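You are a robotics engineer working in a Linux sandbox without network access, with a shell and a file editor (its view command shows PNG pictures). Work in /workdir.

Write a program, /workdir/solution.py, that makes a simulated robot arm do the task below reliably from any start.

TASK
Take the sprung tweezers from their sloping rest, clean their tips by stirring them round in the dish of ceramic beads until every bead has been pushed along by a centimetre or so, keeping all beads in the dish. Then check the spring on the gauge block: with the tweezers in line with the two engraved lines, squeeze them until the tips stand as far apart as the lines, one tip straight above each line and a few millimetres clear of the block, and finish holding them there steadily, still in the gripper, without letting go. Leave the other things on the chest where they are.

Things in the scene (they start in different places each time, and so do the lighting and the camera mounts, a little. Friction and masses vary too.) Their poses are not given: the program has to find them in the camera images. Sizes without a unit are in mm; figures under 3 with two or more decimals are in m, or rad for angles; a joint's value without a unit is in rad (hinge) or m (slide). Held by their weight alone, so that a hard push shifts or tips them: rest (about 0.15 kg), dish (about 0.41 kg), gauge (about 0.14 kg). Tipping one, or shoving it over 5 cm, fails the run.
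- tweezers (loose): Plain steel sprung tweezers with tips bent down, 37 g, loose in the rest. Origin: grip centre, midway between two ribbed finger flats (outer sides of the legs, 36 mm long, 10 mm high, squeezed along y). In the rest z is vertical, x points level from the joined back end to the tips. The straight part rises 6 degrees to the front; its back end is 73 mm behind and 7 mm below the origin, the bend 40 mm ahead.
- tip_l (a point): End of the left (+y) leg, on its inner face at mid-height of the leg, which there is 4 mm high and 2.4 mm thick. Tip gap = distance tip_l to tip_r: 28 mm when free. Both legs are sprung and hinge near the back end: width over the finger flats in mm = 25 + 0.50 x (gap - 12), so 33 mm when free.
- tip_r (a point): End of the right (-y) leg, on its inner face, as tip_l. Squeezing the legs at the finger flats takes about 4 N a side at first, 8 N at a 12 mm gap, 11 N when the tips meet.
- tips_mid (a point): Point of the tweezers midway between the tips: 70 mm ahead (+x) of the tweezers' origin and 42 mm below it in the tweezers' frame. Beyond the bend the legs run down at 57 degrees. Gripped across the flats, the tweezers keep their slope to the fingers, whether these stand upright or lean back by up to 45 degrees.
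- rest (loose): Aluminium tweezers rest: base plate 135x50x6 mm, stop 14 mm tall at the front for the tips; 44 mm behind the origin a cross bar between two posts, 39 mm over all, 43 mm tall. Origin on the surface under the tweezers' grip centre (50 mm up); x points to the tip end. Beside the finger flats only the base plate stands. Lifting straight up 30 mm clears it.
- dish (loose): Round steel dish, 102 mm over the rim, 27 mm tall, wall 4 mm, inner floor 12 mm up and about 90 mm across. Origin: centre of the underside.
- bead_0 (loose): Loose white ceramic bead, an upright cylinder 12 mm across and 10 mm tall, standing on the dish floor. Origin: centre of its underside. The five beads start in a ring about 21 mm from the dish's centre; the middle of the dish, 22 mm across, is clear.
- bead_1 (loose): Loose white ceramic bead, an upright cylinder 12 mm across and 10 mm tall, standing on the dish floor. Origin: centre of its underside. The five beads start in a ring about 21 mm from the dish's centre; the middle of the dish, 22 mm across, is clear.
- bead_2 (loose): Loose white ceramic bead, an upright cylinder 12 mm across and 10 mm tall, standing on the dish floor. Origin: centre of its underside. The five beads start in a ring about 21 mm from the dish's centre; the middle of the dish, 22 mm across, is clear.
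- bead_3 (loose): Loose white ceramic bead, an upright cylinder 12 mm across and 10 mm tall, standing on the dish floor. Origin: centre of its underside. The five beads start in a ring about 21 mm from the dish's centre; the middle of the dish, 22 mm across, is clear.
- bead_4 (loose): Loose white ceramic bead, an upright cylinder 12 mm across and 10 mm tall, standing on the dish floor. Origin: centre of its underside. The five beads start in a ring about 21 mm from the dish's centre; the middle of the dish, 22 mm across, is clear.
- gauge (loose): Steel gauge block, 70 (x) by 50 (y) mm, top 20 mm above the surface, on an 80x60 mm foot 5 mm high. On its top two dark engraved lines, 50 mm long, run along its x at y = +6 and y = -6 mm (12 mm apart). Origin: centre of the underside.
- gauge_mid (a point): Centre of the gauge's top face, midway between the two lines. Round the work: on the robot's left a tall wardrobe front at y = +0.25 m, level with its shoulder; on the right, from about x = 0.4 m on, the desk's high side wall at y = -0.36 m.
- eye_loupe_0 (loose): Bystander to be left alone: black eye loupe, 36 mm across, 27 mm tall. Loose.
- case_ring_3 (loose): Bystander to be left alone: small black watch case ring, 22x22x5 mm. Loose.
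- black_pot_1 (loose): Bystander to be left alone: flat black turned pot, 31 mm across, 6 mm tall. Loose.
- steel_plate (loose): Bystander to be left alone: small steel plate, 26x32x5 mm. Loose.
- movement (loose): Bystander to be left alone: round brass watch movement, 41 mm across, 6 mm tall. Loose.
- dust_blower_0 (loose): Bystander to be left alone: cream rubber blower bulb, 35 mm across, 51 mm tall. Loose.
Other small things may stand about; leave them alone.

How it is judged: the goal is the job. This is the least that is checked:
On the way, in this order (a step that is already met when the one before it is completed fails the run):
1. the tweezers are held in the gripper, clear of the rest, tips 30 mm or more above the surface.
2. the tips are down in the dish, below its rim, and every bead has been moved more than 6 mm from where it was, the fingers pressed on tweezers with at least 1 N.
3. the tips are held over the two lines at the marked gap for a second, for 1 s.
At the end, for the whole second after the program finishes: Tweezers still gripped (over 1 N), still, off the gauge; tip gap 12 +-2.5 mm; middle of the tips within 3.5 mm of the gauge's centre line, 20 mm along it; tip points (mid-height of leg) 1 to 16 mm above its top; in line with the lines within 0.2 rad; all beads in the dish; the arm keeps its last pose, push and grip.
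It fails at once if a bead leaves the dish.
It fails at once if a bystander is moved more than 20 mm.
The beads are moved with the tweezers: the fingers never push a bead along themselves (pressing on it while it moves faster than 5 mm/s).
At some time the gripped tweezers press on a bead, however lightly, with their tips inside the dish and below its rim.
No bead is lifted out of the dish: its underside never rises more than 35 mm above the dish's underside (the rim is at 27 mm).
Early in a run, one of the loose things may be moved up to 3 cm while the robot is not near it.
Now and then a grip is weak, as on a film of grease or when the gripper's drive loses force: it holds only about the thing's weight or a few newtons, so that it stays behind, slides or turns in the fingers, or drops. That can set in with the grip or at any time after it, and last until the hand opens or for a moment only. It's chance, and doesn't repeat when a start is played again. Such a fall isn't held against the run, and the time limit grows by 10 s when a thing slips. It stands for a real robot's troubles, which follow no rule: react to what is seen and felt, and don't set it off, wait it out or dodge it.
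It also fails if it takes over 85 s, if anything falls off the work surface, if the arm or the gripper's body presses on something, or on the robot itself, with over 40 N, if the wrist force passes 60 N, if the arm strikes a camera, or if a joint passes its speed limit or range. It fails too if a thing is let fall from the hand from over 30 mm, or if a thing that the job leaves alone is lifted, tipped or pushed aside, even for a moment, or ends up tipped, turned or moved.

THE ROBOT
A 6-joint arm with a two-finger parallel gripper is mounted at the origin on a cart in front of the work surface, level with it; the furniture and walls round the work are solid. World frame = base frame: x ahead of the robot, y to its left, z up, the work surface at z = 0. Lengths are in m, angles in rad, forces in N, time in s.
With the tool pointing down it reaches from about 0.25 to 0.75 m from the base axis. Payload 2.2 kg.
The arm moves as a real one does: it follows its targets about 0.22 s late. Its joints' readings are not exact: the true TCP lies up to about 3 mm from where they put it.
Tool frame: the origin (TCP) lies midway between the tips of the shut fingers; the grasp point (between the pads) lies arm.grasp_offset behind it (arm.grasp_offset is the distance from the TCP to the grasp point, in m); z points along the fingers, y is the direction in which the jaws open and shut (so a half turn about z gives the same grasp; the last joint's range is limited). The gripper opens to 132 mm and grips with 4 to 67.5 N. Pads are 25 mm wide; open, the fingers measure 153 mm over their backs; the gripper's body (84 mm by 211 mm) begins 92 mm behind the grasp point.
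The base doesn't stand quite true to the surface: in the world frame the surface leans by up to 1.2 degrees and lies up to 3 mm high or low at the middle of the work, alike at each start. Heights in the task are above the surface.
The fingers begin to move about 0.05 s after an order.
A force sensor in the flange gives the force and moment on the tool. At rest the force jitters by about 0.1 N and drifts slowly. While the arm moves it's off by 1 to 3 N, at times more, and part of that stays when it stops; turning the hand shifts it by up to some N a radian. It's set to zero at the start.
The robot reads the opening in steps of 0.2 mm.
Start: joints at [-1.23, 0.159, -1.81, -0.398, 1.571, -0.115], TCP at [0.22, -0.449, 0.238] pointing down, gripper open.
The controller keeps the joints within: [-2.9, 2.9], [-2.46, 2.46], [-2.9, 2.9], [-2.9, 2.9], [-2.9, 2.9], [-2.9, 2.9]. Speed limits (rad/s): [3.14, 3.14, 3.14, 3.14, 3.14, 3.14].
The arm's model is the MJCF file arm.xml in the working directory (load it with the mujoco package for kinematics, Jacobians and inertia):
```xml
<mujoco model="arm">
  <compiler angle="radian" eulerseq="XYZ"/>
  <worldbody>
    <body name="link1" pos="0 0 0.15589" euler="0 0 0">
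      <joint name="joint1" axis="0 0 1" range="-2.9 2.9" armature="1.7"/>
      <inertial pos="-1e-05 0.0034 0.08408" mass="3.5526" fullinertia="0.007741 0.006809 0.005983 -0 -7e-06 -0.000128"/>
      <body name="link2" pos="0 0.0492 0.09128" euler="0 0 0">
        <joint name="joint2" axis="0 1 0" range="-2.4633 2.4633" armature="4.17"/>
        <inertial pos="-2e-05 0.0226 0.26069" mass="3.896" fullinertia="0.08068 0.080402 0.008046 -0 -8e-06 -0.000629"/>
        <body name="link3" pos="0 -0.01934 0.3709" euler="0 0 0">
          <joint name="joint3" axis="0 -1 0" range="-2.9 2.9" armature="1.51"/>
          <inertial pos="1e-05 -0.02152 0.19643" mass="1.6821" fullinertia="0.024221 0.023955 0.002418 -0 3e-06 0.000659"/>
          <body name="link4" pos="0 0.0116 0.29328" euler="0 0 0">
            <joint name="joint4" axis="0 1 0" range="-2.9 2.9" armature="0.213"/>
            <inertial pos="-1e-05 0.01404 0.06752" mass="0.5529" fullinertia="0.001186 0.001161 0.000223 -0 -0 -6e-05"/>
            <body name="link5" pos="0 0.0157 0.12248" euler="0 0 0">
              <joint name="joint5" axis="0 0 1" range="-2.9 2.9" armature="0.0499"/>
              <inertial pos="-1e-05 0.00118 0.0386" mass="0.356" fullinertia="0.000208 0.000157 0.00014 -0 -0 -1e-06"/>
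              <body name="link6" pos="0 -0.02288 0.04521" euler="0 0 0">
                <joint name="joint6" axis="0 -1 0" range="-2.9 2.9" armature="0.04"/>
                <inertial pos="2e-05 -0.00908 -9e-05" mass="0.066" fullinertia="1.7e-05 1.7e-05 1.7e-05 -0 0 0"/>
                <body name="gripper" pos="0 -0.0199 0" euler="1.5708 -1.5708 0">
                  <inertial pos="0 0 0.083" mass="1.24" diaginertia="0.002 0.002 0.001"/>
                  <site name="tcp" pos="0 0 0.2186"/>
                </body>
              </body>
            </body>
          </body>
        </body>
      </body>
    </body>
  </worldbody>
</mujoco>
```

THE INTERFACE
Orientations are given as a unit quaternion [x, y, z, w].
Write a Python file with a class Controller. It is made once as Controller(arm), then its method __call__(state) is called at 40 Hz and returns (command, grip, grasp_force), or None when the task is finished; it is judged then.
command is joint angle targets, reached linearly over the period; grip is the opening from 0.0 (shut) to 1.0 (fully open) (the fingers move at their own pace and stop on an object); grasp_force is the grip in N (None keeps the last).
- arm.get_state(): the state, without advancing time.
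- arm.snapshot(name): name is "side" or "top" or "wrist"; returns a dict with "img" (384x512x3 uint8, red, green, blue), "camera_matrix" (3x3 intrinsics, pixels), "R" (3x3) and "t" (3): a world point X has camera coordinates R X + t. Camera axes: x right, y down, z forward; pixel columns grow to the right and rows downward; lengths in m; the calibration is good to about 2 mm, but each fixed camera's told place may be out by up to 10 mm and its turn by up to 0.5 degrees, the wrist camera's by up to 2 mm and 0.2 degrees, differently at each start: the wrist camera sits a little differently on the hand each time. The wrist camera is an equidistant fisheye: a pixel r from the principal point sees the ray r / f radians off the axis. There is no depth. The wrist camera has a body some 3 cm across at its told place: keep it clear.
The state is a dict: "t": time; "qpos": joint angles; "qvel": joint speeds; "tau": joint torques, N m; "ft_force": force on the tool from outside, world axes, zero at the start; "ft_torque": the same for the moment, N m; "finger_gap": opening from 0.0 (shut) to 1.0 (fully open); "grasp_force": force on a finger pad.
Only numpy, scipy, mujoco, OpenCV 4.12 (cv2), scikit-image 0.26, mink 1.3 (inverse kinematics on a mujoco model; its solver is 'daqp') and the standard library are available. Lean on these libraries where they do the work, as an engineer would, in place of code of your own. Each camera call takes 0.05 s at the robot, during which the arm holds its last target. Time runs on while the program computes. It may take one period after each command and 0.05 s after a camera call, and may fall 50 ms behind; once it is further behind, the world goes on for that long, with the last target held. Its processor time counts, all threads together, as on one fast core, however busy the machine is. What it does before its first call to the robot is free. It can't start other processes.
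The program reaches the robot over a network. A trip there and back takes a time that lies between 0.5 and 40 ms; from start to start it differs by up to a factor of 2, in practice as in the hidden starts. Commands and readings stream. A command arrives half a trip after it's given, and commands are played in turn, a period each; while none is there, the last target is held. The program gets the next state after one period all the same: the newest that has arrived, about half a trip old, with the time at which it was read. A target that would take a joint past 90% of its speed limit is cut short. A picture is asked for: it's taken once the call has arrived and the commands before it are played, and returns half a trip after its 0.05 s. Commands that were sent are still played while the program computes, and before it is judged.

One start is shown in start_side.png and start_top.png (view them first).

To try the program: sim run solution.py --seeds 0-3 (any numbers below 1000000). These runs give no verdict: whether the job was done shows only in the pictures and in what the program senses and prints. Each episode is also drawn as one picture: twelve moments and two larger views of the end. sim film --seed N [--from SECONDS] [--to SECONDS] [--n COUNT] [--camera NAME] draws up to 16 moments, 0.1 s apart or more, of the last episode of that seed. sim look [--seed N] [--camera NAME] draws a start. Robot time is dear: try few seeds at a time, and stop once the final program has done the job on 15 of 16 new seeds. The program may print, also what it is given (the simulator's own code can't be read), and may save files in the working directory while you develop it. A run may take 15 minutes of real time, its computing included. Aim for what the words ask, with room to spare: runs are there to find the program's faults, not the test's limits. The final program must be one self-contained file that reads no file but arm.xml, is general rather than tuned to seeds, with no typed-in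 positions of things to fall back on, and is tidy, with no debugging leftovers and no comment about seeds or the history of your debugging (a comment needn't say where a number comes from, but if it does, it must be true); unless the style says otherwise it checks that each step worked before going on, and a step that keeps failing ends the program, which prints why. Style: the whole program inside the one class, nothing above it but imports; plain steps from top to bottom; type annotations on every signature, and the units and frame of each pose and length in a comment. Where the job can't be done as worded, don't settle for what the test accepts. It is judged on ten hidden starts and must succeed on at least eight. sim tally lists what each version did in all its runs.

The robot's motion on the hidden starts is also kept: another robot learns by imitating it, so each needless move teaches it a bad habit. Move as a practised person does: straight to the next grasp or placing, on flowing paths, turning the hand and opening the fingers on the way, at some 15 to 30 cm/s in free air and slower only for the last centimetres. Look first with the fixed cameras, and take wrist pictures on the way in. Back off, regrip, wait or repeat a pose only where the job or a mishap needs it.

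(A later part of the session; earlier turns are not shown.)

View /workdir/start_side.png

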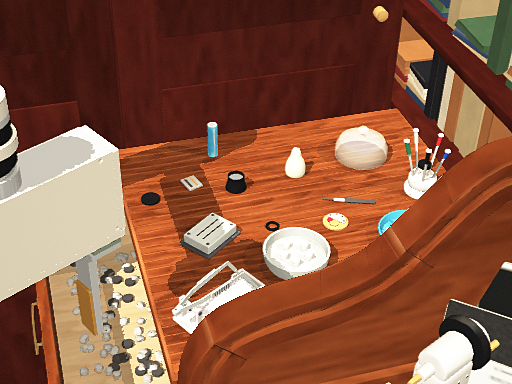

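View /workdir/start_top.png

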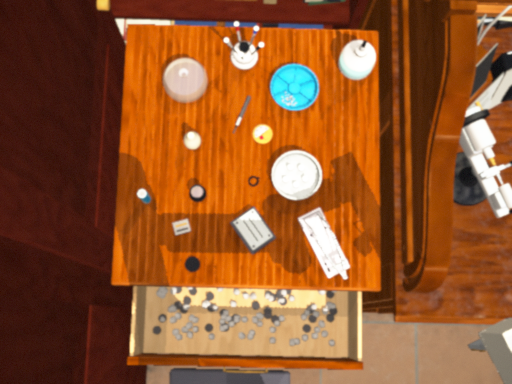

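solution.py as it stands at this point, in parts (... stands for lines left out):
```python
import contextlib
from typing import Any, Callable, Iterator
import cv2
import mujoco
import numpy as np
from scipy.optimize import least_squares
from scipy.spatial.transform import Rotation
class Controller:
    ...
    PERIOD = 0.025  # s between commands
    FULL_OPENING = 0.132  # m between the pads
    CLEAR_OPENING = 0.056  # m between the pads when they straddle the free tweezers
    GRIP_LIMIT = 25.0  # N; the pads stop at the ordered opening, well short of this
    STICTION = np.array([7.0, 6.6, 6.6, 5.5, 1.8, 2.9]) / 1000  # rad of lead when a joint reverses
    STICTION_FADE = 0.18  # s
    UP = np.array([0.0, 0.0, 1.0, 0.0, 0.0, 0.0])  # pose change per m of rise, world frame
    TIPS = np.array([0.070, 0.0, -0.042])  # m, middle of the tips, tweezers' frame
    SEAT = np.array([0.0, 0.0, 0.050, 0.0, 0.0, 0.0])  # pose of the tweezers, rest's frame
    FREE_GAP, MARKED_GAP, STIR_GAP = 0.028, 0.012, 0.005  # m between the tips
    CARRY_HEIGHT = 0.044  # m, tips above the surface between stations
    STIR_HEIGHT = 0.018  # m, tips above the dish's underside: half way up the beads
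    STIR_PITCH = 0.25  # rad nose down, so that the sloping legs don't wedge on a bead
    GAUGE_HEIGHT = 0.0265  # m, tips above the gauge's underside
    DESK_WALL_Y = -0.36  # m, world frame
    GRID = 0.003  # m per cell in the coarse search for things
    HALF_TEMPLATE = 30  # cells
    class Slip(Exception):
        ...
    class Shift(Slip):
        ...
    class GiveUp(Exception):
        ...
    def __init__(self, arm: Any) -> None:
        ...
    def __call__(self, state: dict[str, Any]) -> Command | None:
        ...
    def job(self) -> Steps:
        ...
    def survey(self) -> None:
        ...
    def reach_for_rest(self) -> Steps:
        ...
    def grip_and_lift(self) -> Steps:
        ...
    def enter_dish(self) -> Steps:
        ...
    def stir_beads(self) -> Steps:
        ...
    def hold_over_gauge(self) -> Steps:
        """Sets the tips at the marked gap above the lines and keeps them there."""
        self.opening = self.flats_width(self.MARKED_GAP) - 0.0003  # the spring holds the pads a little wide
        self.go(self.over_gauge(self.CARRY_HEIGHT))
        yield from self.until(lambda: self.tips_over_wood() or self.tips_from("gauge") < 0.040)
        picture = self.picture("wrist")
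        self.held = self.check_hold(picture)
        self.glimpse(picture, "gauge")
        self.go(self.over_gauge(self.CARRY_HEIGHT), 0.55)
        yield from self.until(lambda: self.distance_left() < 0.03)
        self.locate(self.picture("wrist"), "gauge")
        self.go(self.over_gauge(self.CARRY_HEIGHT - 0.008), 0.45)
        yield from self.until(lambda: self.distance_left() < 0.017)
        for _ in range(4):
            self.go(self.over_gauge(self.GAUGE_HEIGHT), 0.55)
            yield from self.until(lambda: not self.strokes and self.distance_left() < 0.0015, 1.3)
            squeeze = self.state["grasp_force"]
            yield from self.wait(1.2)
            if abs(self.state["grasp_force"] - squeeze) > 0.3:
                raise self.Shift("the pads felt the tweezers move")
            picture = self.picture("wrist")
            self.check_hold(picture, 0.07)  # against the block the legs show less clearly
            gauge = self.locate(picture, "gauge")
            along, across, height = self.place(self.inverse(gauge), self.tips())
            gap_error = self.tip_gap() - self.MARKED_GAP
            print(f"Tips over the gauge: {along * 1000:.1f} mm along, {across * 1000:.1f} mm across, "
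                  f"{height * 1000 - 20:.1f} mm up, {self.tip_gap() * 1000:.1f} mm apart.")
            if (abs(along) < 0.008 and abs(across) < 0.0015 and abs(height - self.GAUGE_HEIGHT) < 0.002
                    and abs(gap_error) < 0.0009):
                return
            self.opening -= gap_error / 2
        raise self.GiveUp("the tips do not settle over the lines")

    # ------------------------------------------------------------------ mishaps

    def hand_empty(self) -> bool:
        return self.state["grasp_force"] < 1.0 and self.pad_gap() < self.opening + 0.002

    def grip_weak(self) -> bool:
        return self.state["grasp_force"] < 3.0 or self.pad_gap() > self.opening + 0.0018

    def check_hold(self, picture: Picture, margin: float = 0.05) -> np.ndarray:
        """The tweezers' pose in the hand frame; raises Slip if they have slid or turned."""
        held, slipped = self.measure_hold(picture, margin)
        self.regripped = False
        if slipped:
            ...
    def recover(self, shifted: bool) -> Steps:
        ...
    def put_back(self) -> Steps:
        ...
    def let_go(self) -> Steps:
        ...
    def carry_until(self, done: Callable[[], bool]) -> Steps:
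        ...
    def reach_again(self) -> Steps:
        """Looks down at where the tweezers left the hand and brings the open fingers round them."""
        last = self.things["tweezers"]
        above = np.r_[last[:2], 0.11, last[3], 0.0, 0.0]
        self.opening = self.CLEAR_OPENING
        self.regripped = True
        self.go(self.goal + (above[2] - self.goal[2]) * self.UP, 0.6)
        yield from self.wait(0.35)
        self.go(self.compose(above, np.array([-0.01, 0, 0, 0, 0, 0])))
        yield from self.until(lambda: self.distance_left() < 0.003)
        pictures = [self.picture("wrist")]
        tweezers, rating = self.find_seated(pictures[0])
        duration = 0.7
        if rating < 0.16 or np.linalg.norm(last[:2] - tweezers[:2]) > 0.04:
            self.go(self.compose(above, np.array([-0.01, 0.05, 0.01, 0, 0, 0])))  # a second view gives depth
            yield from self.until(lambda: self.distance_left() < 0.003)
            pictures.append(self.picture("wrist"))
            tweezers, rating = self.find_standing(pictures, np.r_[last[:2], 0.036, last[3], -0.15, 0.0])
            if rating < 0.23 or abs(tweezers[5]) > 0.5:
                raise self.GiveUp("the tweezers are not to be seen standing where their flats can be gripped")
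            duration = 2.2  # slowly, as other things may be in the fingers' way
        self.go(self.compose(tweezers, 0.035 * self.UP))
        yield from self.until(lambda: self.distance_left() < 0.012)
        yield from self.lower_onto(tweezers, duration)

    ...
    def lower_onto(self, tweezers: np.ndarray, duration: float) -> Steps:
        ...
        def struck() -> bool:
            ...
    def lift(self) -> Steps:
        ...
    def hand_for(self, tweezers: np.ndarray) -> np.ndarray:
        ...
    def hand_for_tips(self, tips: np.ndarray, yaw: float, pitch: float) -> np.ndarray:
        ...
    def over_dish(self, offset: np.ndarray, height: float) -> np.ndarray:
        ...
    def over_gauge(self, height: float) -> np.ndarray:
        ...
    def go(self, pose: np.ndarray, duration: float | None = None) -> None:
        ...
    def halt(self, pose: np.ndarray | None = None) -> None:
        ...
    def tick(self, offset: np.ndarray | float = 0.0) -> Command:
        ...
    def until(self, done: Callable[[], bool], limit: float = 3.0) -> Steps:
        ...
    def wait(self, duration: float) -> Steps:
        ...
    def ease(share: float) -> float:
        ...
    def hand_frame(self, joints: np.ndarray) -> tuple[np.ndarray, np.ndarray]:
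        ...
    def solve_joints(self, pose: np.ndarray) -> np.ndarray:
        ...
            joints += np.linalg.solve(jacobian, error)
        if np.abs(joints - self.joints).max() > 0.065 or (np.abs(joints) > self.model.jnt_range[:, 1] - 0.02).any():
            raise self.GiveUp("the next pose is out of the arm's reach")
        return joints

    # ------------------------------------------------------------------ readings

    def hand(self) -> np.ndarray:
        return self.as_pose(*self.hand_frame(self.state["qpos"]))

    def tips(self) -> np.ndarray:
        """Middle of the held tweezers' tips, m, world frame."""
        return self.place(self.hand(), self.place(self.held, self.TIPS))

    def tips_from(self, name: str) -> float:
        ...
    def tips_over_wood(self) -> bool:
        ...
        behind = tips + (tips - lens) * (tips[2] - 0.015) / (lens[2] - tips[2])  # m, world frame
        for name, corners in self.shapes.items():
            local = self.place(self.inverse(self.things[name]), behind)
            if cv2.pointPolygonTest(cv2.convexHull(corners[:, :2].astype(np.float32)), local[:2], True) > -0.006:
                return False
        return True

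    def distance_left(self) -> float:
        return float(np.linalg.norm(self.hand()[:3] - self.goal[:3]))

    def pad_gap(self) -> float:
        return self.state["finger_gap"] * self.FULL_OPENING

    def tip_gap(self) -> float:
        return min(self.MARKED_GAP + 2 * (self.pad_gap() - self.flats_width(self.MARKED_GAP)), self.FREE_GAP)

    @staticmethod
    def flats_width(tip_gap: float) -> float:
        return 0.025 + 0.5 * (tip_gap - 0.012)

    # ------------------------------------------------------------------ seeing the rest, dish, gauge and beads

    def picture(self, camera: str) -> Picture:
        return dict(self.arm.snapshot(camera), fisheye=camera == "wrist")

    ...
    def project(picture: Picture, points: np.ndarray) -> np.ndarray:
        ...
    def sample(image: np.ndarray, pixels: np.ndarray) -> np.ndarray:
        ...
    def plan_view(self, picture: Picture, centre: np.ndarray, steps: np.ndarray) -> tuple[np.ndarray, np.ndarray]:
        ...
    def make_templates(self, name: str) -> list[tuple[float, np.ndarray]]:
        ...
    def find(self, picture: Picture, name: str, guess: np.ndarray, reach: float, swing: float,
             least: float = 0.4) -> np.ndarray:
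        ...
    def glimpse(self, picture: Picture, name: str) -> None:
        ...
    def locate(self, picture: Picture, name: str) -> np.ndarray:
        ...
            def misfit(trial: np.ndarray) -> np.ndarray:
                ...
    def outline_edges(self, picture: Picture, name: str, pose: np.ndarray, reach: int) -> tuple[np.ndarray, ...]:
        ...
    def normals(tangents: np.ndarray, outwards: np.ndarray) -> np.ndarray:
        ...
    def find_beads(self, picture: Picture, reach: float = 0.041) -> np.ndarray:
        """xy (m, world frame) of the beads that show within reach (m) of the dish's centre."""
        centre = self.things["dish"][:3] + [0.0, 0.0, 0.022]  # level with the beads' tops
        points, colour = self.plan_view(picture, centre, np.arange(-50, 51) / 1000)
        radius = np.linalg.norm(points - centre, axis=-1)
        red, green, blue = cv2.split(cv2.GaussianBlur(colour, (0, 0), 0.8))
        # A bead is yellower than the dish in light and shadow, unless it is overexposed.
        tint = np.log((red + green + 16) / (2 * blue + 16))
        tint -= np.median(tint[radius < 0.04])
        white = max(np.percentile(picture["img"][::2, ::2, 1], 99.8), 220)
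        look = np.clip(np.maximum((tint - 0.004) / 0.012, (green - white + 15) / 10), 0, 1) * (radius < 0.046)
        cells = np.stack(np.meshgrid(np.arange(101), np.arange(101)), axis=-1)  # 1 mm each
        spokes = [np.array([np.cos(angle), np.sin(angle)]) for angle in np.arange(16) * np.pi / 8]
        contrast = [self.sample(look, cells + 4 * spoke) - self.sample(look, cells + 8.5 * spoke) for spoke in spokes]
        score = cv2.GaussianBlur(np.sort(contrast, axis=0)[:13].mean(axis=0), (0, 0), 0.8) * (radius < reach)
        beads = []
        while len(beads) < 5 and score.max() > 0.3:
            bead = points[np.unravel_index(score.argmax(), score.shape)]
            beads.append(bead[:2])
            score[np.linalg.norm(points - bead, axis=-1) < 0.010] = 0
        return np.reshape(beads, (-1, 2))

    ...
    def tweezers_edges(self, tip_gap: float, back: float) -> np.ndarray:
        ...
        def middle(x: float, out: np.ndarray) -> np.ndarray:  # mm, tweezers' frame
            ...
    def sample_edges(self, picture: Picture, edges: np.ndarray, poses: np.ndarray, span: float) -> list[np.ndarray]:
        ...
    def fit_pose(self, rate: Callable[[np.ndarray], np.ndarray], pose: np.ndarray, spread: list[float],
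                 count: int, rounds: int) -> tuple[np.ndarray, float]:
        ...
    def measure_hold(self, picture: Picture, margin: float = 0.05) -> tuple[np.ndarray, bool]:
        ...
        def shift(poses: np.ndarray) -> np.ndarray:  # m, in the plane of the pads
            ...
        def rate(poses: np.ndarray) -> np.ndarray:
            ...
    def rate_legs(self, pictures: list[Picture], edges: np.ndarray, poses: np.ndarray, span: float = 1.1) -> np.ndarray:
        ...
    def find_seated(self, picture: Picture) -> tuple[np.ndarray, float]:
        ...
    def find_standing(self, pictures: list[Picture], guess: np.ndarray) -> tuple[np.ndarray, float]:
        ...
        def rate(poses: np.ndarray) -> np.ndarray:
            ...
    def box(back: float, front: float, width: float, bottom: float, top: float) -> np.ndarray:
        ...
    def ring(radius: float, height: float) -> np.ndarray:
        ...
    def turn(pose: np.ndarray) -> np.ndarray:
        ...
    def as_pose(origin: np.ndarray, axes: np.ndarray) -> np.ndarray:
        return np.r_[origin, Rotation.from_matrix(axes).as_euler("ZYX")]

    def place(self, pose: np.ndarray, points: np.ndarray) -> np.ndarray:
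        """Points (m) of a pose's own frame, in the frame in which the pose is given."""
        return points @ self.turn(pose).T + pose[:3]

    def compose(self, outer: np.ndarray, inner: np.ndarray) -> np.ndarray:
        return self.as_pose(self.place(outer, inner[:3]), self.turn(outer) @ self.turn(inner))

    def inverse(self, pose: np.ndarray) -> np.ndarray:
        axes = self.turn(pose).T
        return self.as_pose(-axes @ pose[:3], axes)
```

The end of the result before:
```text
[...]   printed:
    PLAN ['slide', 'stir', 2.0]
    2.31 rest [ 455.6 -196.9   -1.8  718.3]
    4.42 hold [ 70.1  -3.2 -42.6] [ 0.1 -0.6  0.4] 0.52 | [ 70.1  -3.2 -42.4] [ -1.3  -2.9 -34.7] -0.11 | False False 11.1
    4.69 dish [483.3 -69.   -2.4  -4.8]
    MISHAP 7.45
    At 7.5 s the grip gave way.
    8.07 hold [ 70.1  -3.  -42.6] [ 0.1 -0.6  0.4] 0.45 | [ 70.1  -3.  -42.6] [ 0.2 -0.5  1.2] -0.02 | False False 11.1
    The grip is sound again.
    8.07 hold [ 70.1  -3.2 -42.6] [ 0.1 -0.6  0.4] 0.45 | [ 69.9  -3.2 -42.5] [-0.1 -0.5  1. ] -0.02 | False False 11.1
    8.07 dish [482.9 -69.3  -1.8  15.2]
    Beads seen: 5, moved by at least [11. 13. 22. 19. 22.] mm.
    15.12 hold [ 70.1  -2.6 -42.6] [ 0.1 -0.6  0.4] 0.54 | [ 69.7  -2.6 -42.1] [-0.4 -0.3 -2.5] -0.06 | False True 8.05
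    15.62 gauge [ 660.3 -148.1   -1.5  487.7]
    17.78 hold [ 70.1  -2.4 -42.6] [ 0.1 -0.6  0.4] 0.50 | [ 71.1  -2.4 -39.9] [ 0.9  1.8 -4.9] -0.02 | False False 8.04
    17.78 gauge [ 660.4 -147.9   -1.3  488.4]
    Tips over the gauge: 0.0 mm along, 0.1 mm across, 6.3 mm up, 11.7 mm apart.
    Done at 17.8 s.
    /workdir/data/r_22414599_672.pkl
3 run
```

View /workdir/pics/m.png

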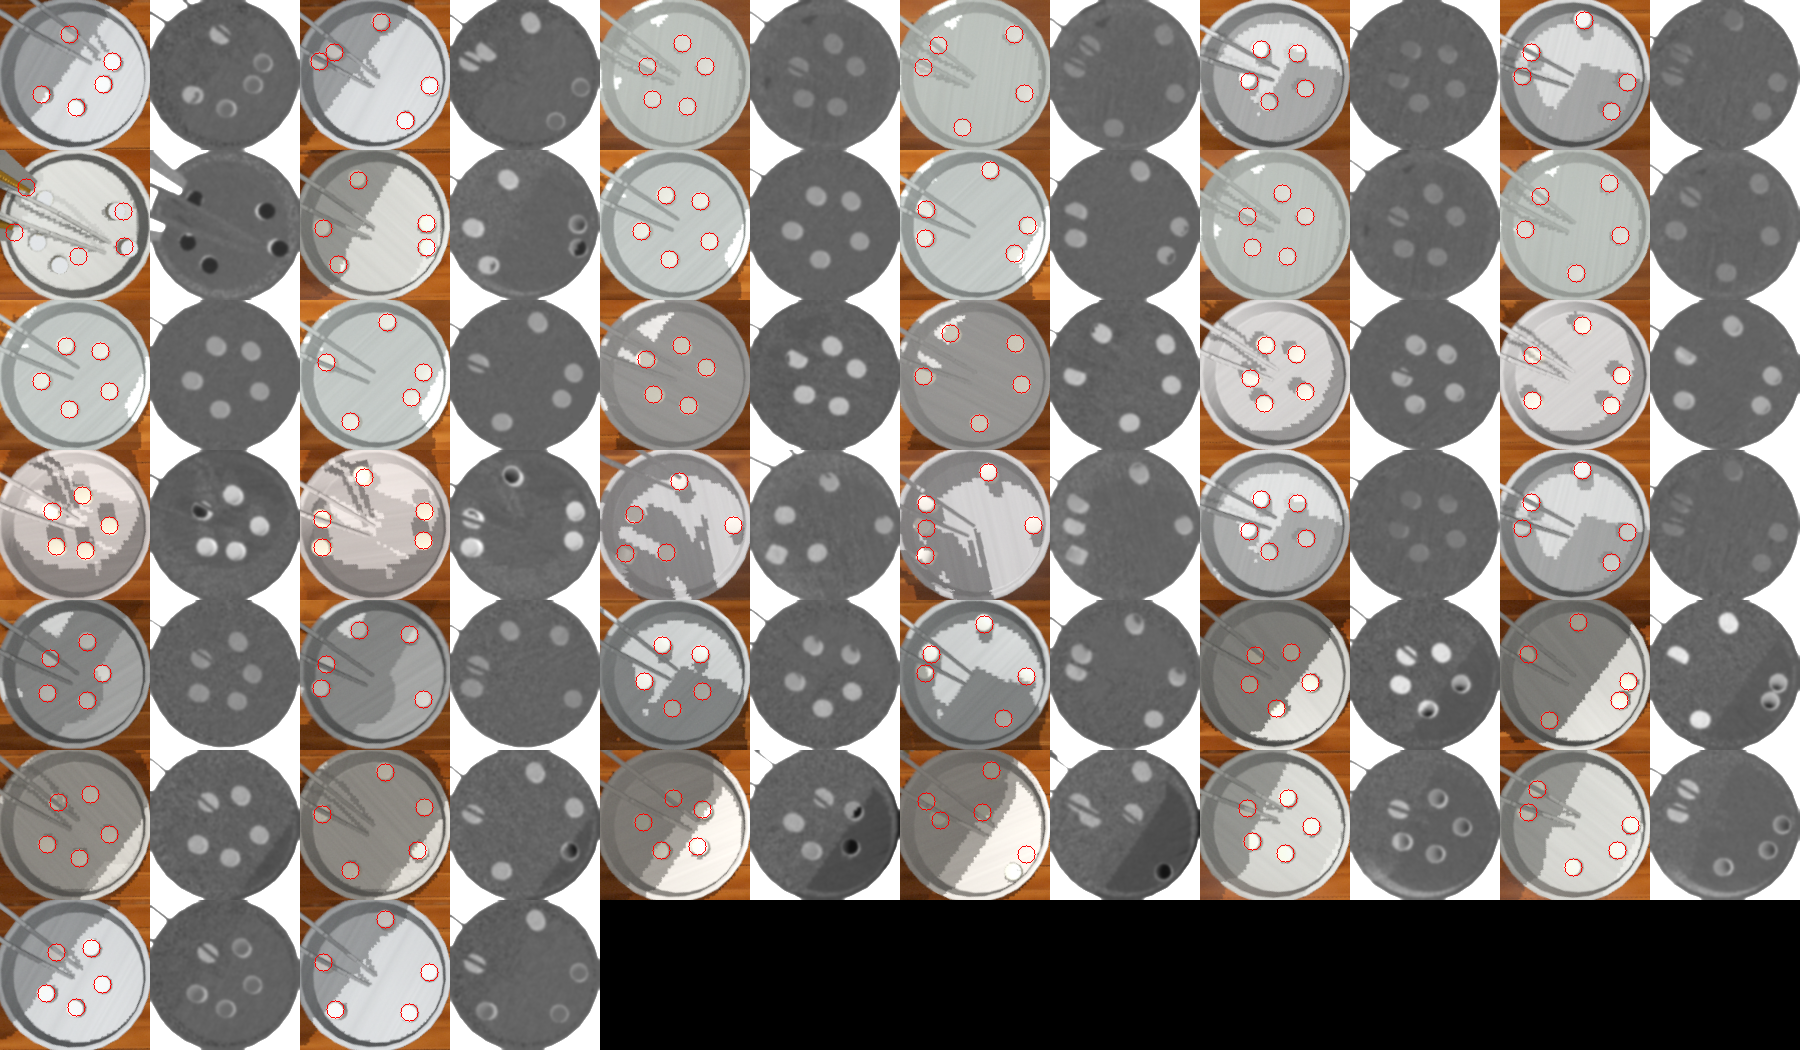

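```bash
cd /workdir; python - <<'E'
s=open('solution.py').read()
def rep(a,b):
    global s
    assert s.count(a)==1,a
    s=s.replace(a,b)
rep("""        self.locate(self.picture("wrist"), "gauge")
        self.go(self.over_gauge(self.CARRY_HEIGHT - 0.008), 0.45)
        yield from self.until(lambda: self.distance_left() < 0.017)
""","""        self.go(self.over_gauge(self.CARRY_HEIGHT - 0.009), 0.5)
        yield from self.until(lambda: self.distance_left() < 0.012)
        self.locate(self.picture("wrist"), "gauge")
""")
rep("""    def grip_weak(self) -> bool:
""","""    def grip_weak(self) -> bool:
        \"\"\"Whether the pads press less than the spring asks, or have been pushed open by it.\"\"\"
""")
rep("""            radius = np""","""            radius = np""") if False else None
rep("""    def hand(self) -> np.ndarray:
""","""    def hand(self) -> np.ndarray:
        \"\"\"Pose of the hand by the joints' readings, world frame.\"\"\"
""")
rep("""    def distance_left(self) -> float:
""","""    def distance_left(self) -> float:
        \"\"\"Distance (m) from the hand to where its strokes end.\"\"\"
""")
rep("""    def pad_gap(self) -> float:
""","""    def pad_gap(self) -> float:
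        \"\"\"Distance (m) between the pads, as read.\"\"\"
""")
rep("""    def tip_gap(self) -> float:
""","""    def tip_gap(self) -> float:
        \"\"\"Distance (m) between the held tweezers' tips, from that between the pads.\"\"\"
""")
rep("""    def flats_width(tip_gap: float) -> float:
""","""    def flats_width(tip_gap: float) -> float:
        \"\"\"Width (m) over the finger flats at a tip gap (m).\"\"\"
""")
rep("""    def compose(self, outer: np.ndarray, inner: np.ndarray) -> np.ndarray:
""","""    def compose(self, outer: np.ndarray, inner: np.ndarray) -> np.ndarray:
        \"\"\"A pose given in the outer pose's own frame, in the frame in which the outer one is given.\"\"\"
""")
rep("""        above = np.r_[last[:2], 0.11, last[3], 0.0, 0.0]
""","""        above = np.r_[last[:2], 0.11, last[3], 0.0, 0.0]  # hand pose, world frame
""")
rep("""        \"\"\"Stirs in a widening spiral, again if a bead is then still seen near where one began.\"\"\"""","""        \"\"\"Stirs in a widening spiral; does so again if a bead is still seen near where one began.\"\"\"""")
rep("# fitpose","") if False else None
rep("""        \"\"\"The best rated pose near a given one, and its rating, by the cross-entropy method.\"\"\"""","""        \"\"\"The best rated pose within about a spread (m, rad) of a given one, by the cross-entropy method.\"\"\"""")
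open('solution.py','w').write(s)
E
awk 'length>120' solution.py; sed -n 1,360p solution.py
```

```bash
cd /workdir; sim run solution.py --seeds 1000-1007 | grep -v drawn
```

```text
import contextlib
from typing import Any, Callable, Iterator

import cv2
import mujoco
import numpy as np
from scipy.optimize import least_squares
from scipy.spatial.transform import Rotation


class Controller:
    """Takes the tweezers, stirs the beads with them and holds their tips over the gauge's lines.

    Lengths are in m, angles in rad, forces in N and times in s unless a comment says otherwise.
    A pose is [x, y, z, yaw, pitch, roll], in the world frame unless a comment says otherwise.
    The hand frame lies at the grasp point: x towards the wrist camera, y across the jaws, z up
    the fingers. It coincides with the tweezers' frame when they are gripped squarely.
    """

    Command = tuple[np.ndarray, float, float]  # joint targets (rad), opening (0 to 1), grip (N)
    Steps = Iterator[Command]
    Picture = dict[str, Any]

    PERIOD = 0.025  # s between commands
    FULL_OPENING = 0.132  # m between the pads
    CLEAR_OPENING = 0.056  # m between the pads when they straddle the free tweezers
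    GRIP_LIMIT = 25.0  # N; the pads stop at the ordered opening, well short of this
    STICTION = np.array([7.0, 6.6, 6.6, 5.5, 1.8, 2.9]) / 1000  # rad of lead when a joint reverses
    STICTION_FADE = 0.18  # s

    UP = np.array([0.0, 0.0, 1.0, 0.0, 0.0, 0.0])  # pose change per m of rise, world frame
    TIPS = np.array([0.070, 0.0, -0.042])  # m, middle of the tips, tweezers' frame
    SEAT = np.array([0.0, 0.0, 0.050, 0.0, 0.0, 0.0])  # pose of the tweezers, rest's frame
    FREE_GAP, MARKED_GAP, STIR_GAP = 0.028, 0.012, 0.005  # m between the tips
    CARRY_HEIGHT = 0.044  # m, tips above the surface between stations
    STIR_HEIGHT = 0.018  # m, tips above the dish's underside: half way up the beads
    STIR_PITCH = 0.25  # rad nose down, so that the sloping legs don't wedge on a bead
    GAUGE_HEIGHT = 0.0265  # m, tips above the gauge's underside
    DESK_WALL_Y = -0.36  # m, world frame
    GRID = 0.003  # m per cell in the coarse search for things
    HALF_TEMPLATE = 30  # cells

    class Slip(Exception):
        """The tweezers are no longer held as they were."""

    class Shift(Slip):
        """The tweezers have been seen or felt to slide or turn between the pads."""

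    class GiveUp(Exception):
        """A step cannot be done."""

    def __init__(self, arm: Any) -> None:
        cv2.setNumThreads(1)
        self.arm = arm
        self.model = mujoco.MjModel.from_xml_path("arm.xml")
        self.data = mujoco.MjData(self.model)
        self.random = np.random.default_rng(0)
        self.shapes = {  # corner points, m, each in its thing's frame
            "rest": np.r_[self.box(-57.5, 77.5, 50.4, 0, 6), self.box(57.5, 77.5, 50.4, 6, 14)],
            "dish": np.r_[self.ring(51, 27), self.ring(51, 25), self.ring(47.2, 0)],
            "gauge": np.r_[self.box(-40, 40, 60, 0, 5), self.box(-35, 35, 50, 5, 20)],
        }
        self.templates = {name: self.make_templates(name) for name in self.shapes}
        self.things: dict[str, np.ndarray] = {}  # latest pose of each thing
        self.bead_starts: np.ndarray | None = None  # xy of the beads as first seen, m, world frame
        self.stirred = False

        self.state: dict[str, Any] = {}
        self.mount: dict[str, np.ndarray] = {}  # wrist camera's R and t (m) for hand-frame points
        self.goal = np.zeros(6)  # hand pose at which the strokes end
        self.ordered = np.zeros(6)  # hand pose last ordered
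        self.strokes: list[list[Any]] = []  # each: time run (s), duration (s), pose change
        self.joints = np.zeros(6)  # rad, for the ordered pose
        self.direction = np.zeros(6)  # -1 to 1, the way each joint last moved
        self.faded_direction = np.zeros(6)
        self.opening = self.FULL_OPENING  # m, ordered
        self.held = np.zeros(6)  # pose of the tweezers, hand frame
        self.regripped = False  # whether the grip is a new one that no picture has measured yet
        self.watching = False  # whether every period checks the grip
        self.steps = self.job()

    def __call__(self, state: dict[str, Any]) -> Command | None:
        self.state = state
        try:
            return next(self.steps, None)
        except self.GiveUp as reason:
            print(f"Stopped at {state['t']:.1f} s: {reason}.")
            return None

    # ------------------------------------------------------------------ the job

    def job(self) -> Steps:
        self.survey()
        yield from self.reach_for_rest()
        for _ in range(5):
            try:
                if not self.watching:
                    yield from self.grip_and_lift()
                if not self.stirred:
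                    yield from self.enter_dish()
                    yield from self.stir_beads()
                yield from self.hold_over_gauge()
                print(f"Done at {self.state['t']:.1f} s.")
                return
            except self.Slip as slip:
                print(f"At {self.state['t']:.1f} s {slip}.")
                yield from self.recover(isinstance(slip, self.Shift))
        raise self.GiveUp("the tweezers keep slipping")

    def survey(self) -> None:
        """Finds the rest, the dish and the gauge roughly, with the top camera."""
        self.joints = np.array(self.state["qpos"])
        self.goal = self.hand()
        wrist = self.picture("wrist")
        self.mount = {"R": wrist["R"] @ self.turn(self.goal), "t": wrist["R"] @ self.goal[:3] + wrist["t"]}
        top = self.picture("top")
        within_reach = np.array([0.5, -0.055, 0, 0, 0, 0])  # middle of what the arm reaches between the walls
        for name in self.shapes:
            self.things[name] = self.find(top, name, within_reach, 0.27, np.pi)

    def reach_for_rest(self) -> Steps:
        """Brings the open fingers round the finger flats, looking at the rest on the way in."""
        self.opening = self.CLEAR_OPENING
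        self.go(self.things["rest"] + 0.12 * self.UP)
        yield from self.until(lambda: self.distance_left() < 0.07)
        for _ in range(3):
            rough = self.find(self.picture("wrist"), "rest", self.things["rest"], 0.06, 0.45)
            self.go(rough + 0.085 * self.UP, 0.7)
            yield from self.until(lambda: self.distance_left() < 0.025)
            picture = self.picture("wrist")
            rest = self.locate(picture, "rest")
            self.glimpse(picture, "dish")
            if np.linalg.norm(rest[:2] - rough[:2]) < 0.008:
                yield from self.lower_onto(self.compose(rest, self.SEAT), 0.65)
                return
        raise self.GiveUp("the rest does not stay in one place")

    def grip_and_lift(self) -> Steps:
        """Squeezes the legs to the gap wanted next, afresh if the hand lacks the force, and lifts."""
        for _ in range(3):
            self.opening = self.flats_width(self.MARKED_GAP if self.stirred else self.STIR_GAP)
            yield from self.until(lambda: self.pad_gap() < self.opening + 0.001, 0.7)
            if self.hand_empty():
                raise self.Slip("the fingers closed on nothing")
            if not self.grip_weak():
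                break
            yield from self.let_go()
        else:
            raise self.GiveUp("the hand cannot squeeze the tweezers")
        self.held = self.compose(self.inverse(self.hand()), self.things["tweezers"])
        self.held[[1, 3, 5]] = 0.0  # the pads centre and square them
        self.watching = True
        yield from self.lift()

    def enter_dish(self) -> Steps:
        """Carries the tips to the dish and lowers them to a spot that is clear of beads."""
        self.go(self.over_dish(np.zeros(2), self.CARRY_HEIGHT))
        yield from self.until(lambda: self.tips_over_wood() or self.tips_from("dish") < 0.060)
        picture = self.picture("wrist")
        self.held = self.check_hold(picture)
        self.glimpse(picture, "dish")
        self.go(self.over_dish(np.zeros(2), self.CARRY_HEIGHT), 0.55)
        yield from self.until(lambda: self.distance_left() < 0.032)
        picture = self.picture("wrist")
        dish = self.locate(picture, "dish")
        beads = self.find_beads(picture) - dish[:2]
        spots = np.mgrid[-0.02:0.021:0.004, -0.02:0.021:0.004].reshape(2, -1).T  # m from the dish's centre
        room = np.linalg.norm(spots[:, None] - beads, axis=2).min(axis=1, initial=0.015)
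        spot = spots[np.argmax(room - 0.1 * np.linalg.norm(spots, axis=1))]
        self.go(self.over_dish(spot, self.CARRY_HEIGHT - 0.008), 0.45)
        yield from self.until(lambda: np.linalg.norm((self.hand() - self.goal)[:2]) < 0.012)
        self.go(self.over_dish(spot, self.STIR_HEIGHT), 0.55)
        yield from self.until(lambda: self.distance_left() < 0.006)
        if self.bead_starts is None:
            self.bead_starts = self.find_beads(self.picture("wrist"), 0.028)
            if len(self.bead_starts) < 2:
                raise self.GiveUp("the beads cannot be made out")

    def stir_beads(self) -> Steps:
        """Stirs in a widening spiral; does so again if a bead is still seen near where one began."""
        for sense, widest in ((1, 0.025), (-1, 0.026), (1, 0.027)):  # m from the dish's centre
            self.go(self.over_dish(np.zeros(2), self.STIR_HEIGHT), 0.5)
            heading = self.turn(self.goal * [0, 0, 0, 1, 0, 0])
            for time in np.arange(0.0, 4.6, self.PERIOD):
                radius = 0.017 * self.ease(time / 0.7) + (widest - 0.017) * self.ease((time - 1.1) / 1.3)
                radius *= self.ease((4.6 - time) / 0.7)
                angle = sense * 2 * np.pi * time / 1.8
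                # The tips reach least far at their front, so the round is drawn out that way.
                offset = radius * np.array([1.08 * np.cos(angle) + 0.06, 0.98 * np.sin(angle), 0.0])
                yield self.tick(np.r_[heading @ offset, 0, 0, 0])
            picture = self.picture("wrist")
            self.glimpse(picture, "gauge")
            beads = self.find_beads(picture)
            # The view is the same as at the start, so a bead that had stayed would show again.
            moved = np.linalg.norm(beads[:, None] - self.bead_starts, axis=2).min(axis=1)
            print(f"Beads seen: {len(beads)}, moved by at least {np.round(moved * 1000)} mm.")
            if len(beads) > 0 and moved.min() > 0.0075:
                self.stirred = True
                yield from self.lift()
                return
        raise self.GiveUp("stirring does not move every bead")

    def hold_over_gauge(self) -> Steps:
        """Sets the tips at the marked gap above the lines and keeps them there."""
        self.opening = self.flats_width(self.MARKED_GAP) - 0.0003  # the spring holds the pads a little wide
        self.go(self.over_gauge(self.CARRY_HEIGHT))
        yield from self.until(lambda: self.tips_over_wood() or self.tips_from("gauge") < 0.040)
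        picture = self.picture("wrist")
        self.held = self.check_hold(picture)
        self.glimpse(picture, "gauge")
        self.go(self.over_gauge(self.CARRY_HEIGHT), 0.55)
        yield from self.until(lambda: self.distance_left() < 0.03)
        self.go(self.over_gauge(self.CARRY_HEIGHT - 0.009), 0.5)
        yield from self.until(lambda: self.distance_left() < 0.012)
        self.locate(self.picture("wrist"), "gauge")
        for _ in range(4):
            self.go(self.over_gauge(self.GAUGE_HEIGHT), 0.55)
            yield from self.until(lambda: not self.strokes and self.distance_left() < 0.0015, 1.3)
            squeeze = self.state["grasp_force"]
            yield from self.wait(1.2)
            if abs(self.state["grasp_force"] - squeeze) > 0.3:
                raise self.Shift("the pads felt the tweezers move")
            picture = self.picture("wrist")
            self.check_hold(picture, 0.07)  # against the block the legs show less clearly
            gauge = self.locate(picture, "gauge")
            along, across, height = self.place(self.inverse(gauge), self.tips())
            gap_error = self.tip_gap() - self.MARKED_GAP
            print(f"Tips over the gauge: {along * 1000:.1f} mm along, {across * 1000:.1f} mm across, "
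                  f"{height * 1000 - 20:.1f} mm up, {self.tip_gap() * 1000:.1f} mm apart.")
            if (abs(along) < 0.008 and abs(across) < 0.0015 and abs(height - self.GAUGE_HEIGHT) < 0.002
                    and abs(gap_error) < 0.0009):
                return
            self.opening -= gap_error / 2
        raise self.GiveUp("the tips do not settle over the lines")

    # ------------------------------------------------------------------ mishaps

    def hand_empty(self) -> bool:
        return self.state["grasp_force"] < 1.0 and self.pad_gap() < self.opening + 0.002

    def grip_weak(self) -> bool:
        """Whether the pads press less than the spring asks, or have been pushed open by it."""
        return self.state["grasp_force"] < 3.0 or self.pad_gap() > self.opening + 0.0018

    def check_hold(self, picture: Picture, margin: float = 0.05) -> np.ndarray:
        """The tweezers' pose in the hand frame; raises Slip if they have slid or turned."""
        held, slipped = self.measure_hold(picture, margin)
        self.regripped = False
        if slipped:
            self.held = held
            raise self.Shift("the tweezers have shifted in the hand")
        return held

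    def recover(self, shifted: bool) -> Steps:
        """Ends with the fingers round the tweezers' flats again, wherever these have got to."""
        self.watching = False
        self.halt()
        try:
            yield from self.carry_until(lambda: True)
            self.go(self.goal + max(self.CARRY_HEIGHT - self.tips()[2], 0.0) * self.UP, 0.5)
            yield from self.carry_until(lambda: not self.strokes and self.distance_left() < 0.012)
            self.held, slipped = self.measure_hold(self.picture("wrist"))
            if not (shifted or slipped or self.grip_weak()):
                print("The grip is sound again.")
                self.watching = True
                return
            yield from self.put_back()
        except self.Slip:
            print("The tweezers are out of the hand.")
            self.halt()
        yield from self.reach_again()

    def put_back(self) -> Steps:
        """Lays the tweezers in their rest and lets go."""
        seat = self.compose(self.things["rest"], self.SEAT - [0.004, 0, 0, 0, 0, 0])  # short of the stop
        self.go(self.hand_for(seat + 0.036 * self.UP))
        yield from self.carry_until(lambda: self.tips_over_wood() or self.distance_left() < 0.02)
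        self.held, _ = self.measure_hold(self.picture("wrist"))
        self.go(self.hand_for(seat + 0.022 * self.UP), max(0.6, self.distance_left() / 0.12))
        yield from self.carry_until(lambda: self.distance_left() < 0.004)
        force = self.state["ft_force"][2]
        self.go(self.hand_for(seat + 0.001 * self.UP), 1.1)
        yield from self.carry_until(lambda: self.distance_left() < 0.002 or self.state["ft_force"][2] > force + 3.5)
        self.halt(self.hand())
        yield from self.let_go()

    def let_go(self) -> Steps:
        self.opening = self.CLEAR_OPENING
        yield from self.until(lambda: self.pad_gap() > self.opening - 0.004, 1.0)

    def carry_until(self, done: Callable[[], bool]) -> Steps:
        """Goes on with a doubtful grip; raises Slip if the tweezers fall."""
        yield from self.until(lambda: done() or self.hand_empty())
        self.things["tweezers"] = self.compose(self.hand(), self.held)
        if self.hand_empty():
            raise self.Slip("the fingers lost the tweezers")

    def reach_again(self) -> Steps:
        """Looks down at where the tweezers left the hand and brings the open fingers round them."""
        last = self.things["tweezers"]
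        above = np.r_[last[:2], 0.11, last[3], 0.0, 0.0]  # hand pose, world frame
        self.opening = self.CLEAR_OPENING
        self.regripped = True
        self.go(self.goal + (above[2] - self.goal[2]) * self.UP, 0.6)
        yield from self.wait(0.35)
        self.go(self.compose(above, np.array([-0.01, 0, 0, 0, 0, 0])))
        yield from self.until(lambda: self.distance_left() < 0.003)
        pictures = [self.picture("wrist")]
        tweezers, rating = self.find_seated(pictures[0])
        duration = 0.7
        if rating < 0.16 or np.linalg.norm(last[:2] - tweezers[:2]) > 0.04:
            self.go(self.compose(above, np.array([-0.01, 0.05, 0.01, 0, 0, 0])))  # a second view gives depth
            yield from self.until(lambda: self.distance_left() < 0.003)
            pictures.append(self.picture("wrist"))
            tweezers, rating = self.find_standing(pictures, np.r_[last[:2], 0.036, last[3], -0.15, 0.0])
            if rating < 0.23 or abs(tweezers[5]) > 0.5:
                raise self.GiveUp("the tweezers are not to be seen standing where their flats can be gripped")
            duration = 2.2  # slowly, as other things may be in the fingers' way
        self.go(self.compose(tweezers, 0.035 * self.UP))
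        yield from self.until(lambda: self.distance_left() < 0.012)
        yield from self.lower_onto(tweezers, duration)

    # ------------------------------------------------------------------ hand poses

    def lower_onto(self, tweezers: np.ndarray, duration: float) -> Steps:
        """Brings the grasp point to the tweezers' grip centre, unless the fingers strike something."""
        self.things["tweezers"] = tweezers
        force = self.state["ft_force"][2]

        def struck() -> bool:
            return bool(self.state["ft_force"][2] > force + 6.0)

        self.go(tweezers, duration)
        yield from self.until(lambda: struck() or (not self.strokes and self.distance_left() < 0.0025), duration + 0.8)
        if struck():
            self.halt(self.hand() + 0.002 * self.UP)
            yield from self.wait(0.3)
            if np.linalg.norm(self.goal[:3] - tweezers[:3]) > 0.010:
                raise self.GiveUp("something keeps the fingers from the finger flats")

    def lift(self) -> Steps:
        """Starts straight up to carrying height and returns once the next move may blend in."""
        self.go(self.goal + max(self.CARRY_HEIGHT + 0.003 - self.tips()[2], 0.0) * self.UP, 0.55)
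        yield from self.wait(0.7 if self.regripped else 0.3)  # a new grip may be hemmed in by other things

    def hand_for(self, tweezers: np.ndarray) -> np.ndarray:
        """The hand pose that gives the held tweezers a pose."""
        return self.compose(tweezers, self.inverse(self.held))

    def hand_for_tips(self, tips: np.ndarray, yaw: float, pitch: float) -> np.ndarray:
        """The hand pose that puts the middle of the tips at a point (m, world frame)."""
        tweezers = np.array([0.0, 0.0, 0.0, yaw, pitch, 0.0])
        tweezers[:3] = tips - self.place(tweezers, self.TIPS)
        return self.hand_for(tweezers)

    def over_dish(self, offset: np.ndarray, height: float) -> np.ndarray:
        """Hand pose with the tips at an xy offset and height (m, world axes) from the dish's origin."""
        dish = self.things["dish"]
        yaw = (self.things["rest"][3] + self.things["gauge"][3]) / 2
        # Turn right until the back right corner of the gripper's body clears the desk while stirring.
```

```text
seed 1000: ran (15.0 s)
  peaks (forces smoothed over 0.04 s; joint_speed as a share of its limit): {'wrist_N': 2.3, 'joint_speed': 0.36}
  printed:
    Beads seen: 5, moved by at least [13. 13. 20. 18. 22.] mm.
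    Tips over the gauge: -0.0 mm along, 0.1 mm across, 6.5 mm up, 11.7 mm apart.
    Done at 13.6 s.
seed 1001: ran (25.39 s)
  peaks (forces smoothed over 0.04 s; joint_speed as a share of its limit): {'wrist_N': 3.5, 'joint_speed': 0.34}
  printed:
    Beads seen: 5, moved by at least [19. 14. 21. 19. 24.] mm.
    At 13.9 s the tweezers have shifted in the hand.
    Tips over the gauge: 0.0 mm along, 0.3 mm across, 6.4 mm up, 11.7 mm apart.
    Done at 24.0 s.
seed 1002: ran (15.62 s)
  peaks (forces smoothed over 0.04 s; joint_speed as a share of its limit): {'wrist_N': 1.96, 'joint_speed': 0.27}
  printed:
    Beads seen: 5, moved by at least [19. 21. 15. 12. 19.] mm.
    Tips over the gauge: 0.2 mm along, 0.1 mm across, 6.1 mm up, 11.7 mm apart.
    Done at 14.2 s.
seed 1003: ran (15.22 s)
  peaks (forces smoothed over 0.04 s; joint_speed as a share of its limit): {'wrist_N': 1.9, 'joint_speed': 0.38}
  printed:
    Beads seen: 5, moved by at least [20. 18. 23. 16. 16.] mm.
    Tips over the gauge: 0.1 mm along, 0.2 mm across, 6.9 mm up, 11.7 mm apart.
    Done at 13.8 s.
seed 1004: ran (15.23 s)
  peaks (forces smoothed over 0.04 s; joint_speed as a share of its limit): {'wrist_N': 2.01, 'joint_speed': 0.3}
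  printed:
    Beads seen: 5, moved by at least [14. 18. 23. 12. 17.] mm.
    Tips over the gauge: -0.3 mm along, -0.3 mm across, 6.5 mm up, 11.7 mm apart.
    Done at 13.8 s.
seed 1005: ran (15.46 s)
  peaks (forces smoothed over 0.04 s; joint_speed as a share of its limit): {'wrist_N': 1.59, 'joint_speed': 0.31}
  printed:
    Beads seen: 4, moved by at least [17. 17. 23. 17.] mm.
    Tips over the gauge: 0.3 mm along, -0.1 mm across, 6.5 mm up, 11.7 mm apart.
    Done at 14.1 s.
seed 1006: ran (15.57 s)
  peaks (forces smoothed over 0.04 s; joint_speed as a share of its limit): {'wrist_N': 1.79, 'joint_speed': 0.37}
  printed:
    Beads seen: 5, moved by at least [19. 18. 23. 22. 17.] mm.
    Tips over the gauge: -0.2 mm along, -0.2 mm across, 6.4 mm up, 11.7 mm apart.
    Done at 14.2 s.
seed 1007: ran (15.32 s)
  peaks (forces smoothed over 0.04 s; joint_speed as a share of its limit): {'wrist_N': 2.36, 'joint_speed': 0.24}
  printed:
    Beads seen: 5, moved by at least [19. 21. 19. 17. 18.] mm.
    Tips over the gauge: 0.2 mm along, 0.2 mm across, 6.5 mm up, 11.7 mm apart.
    Done at 13.9 s.
8 run
```

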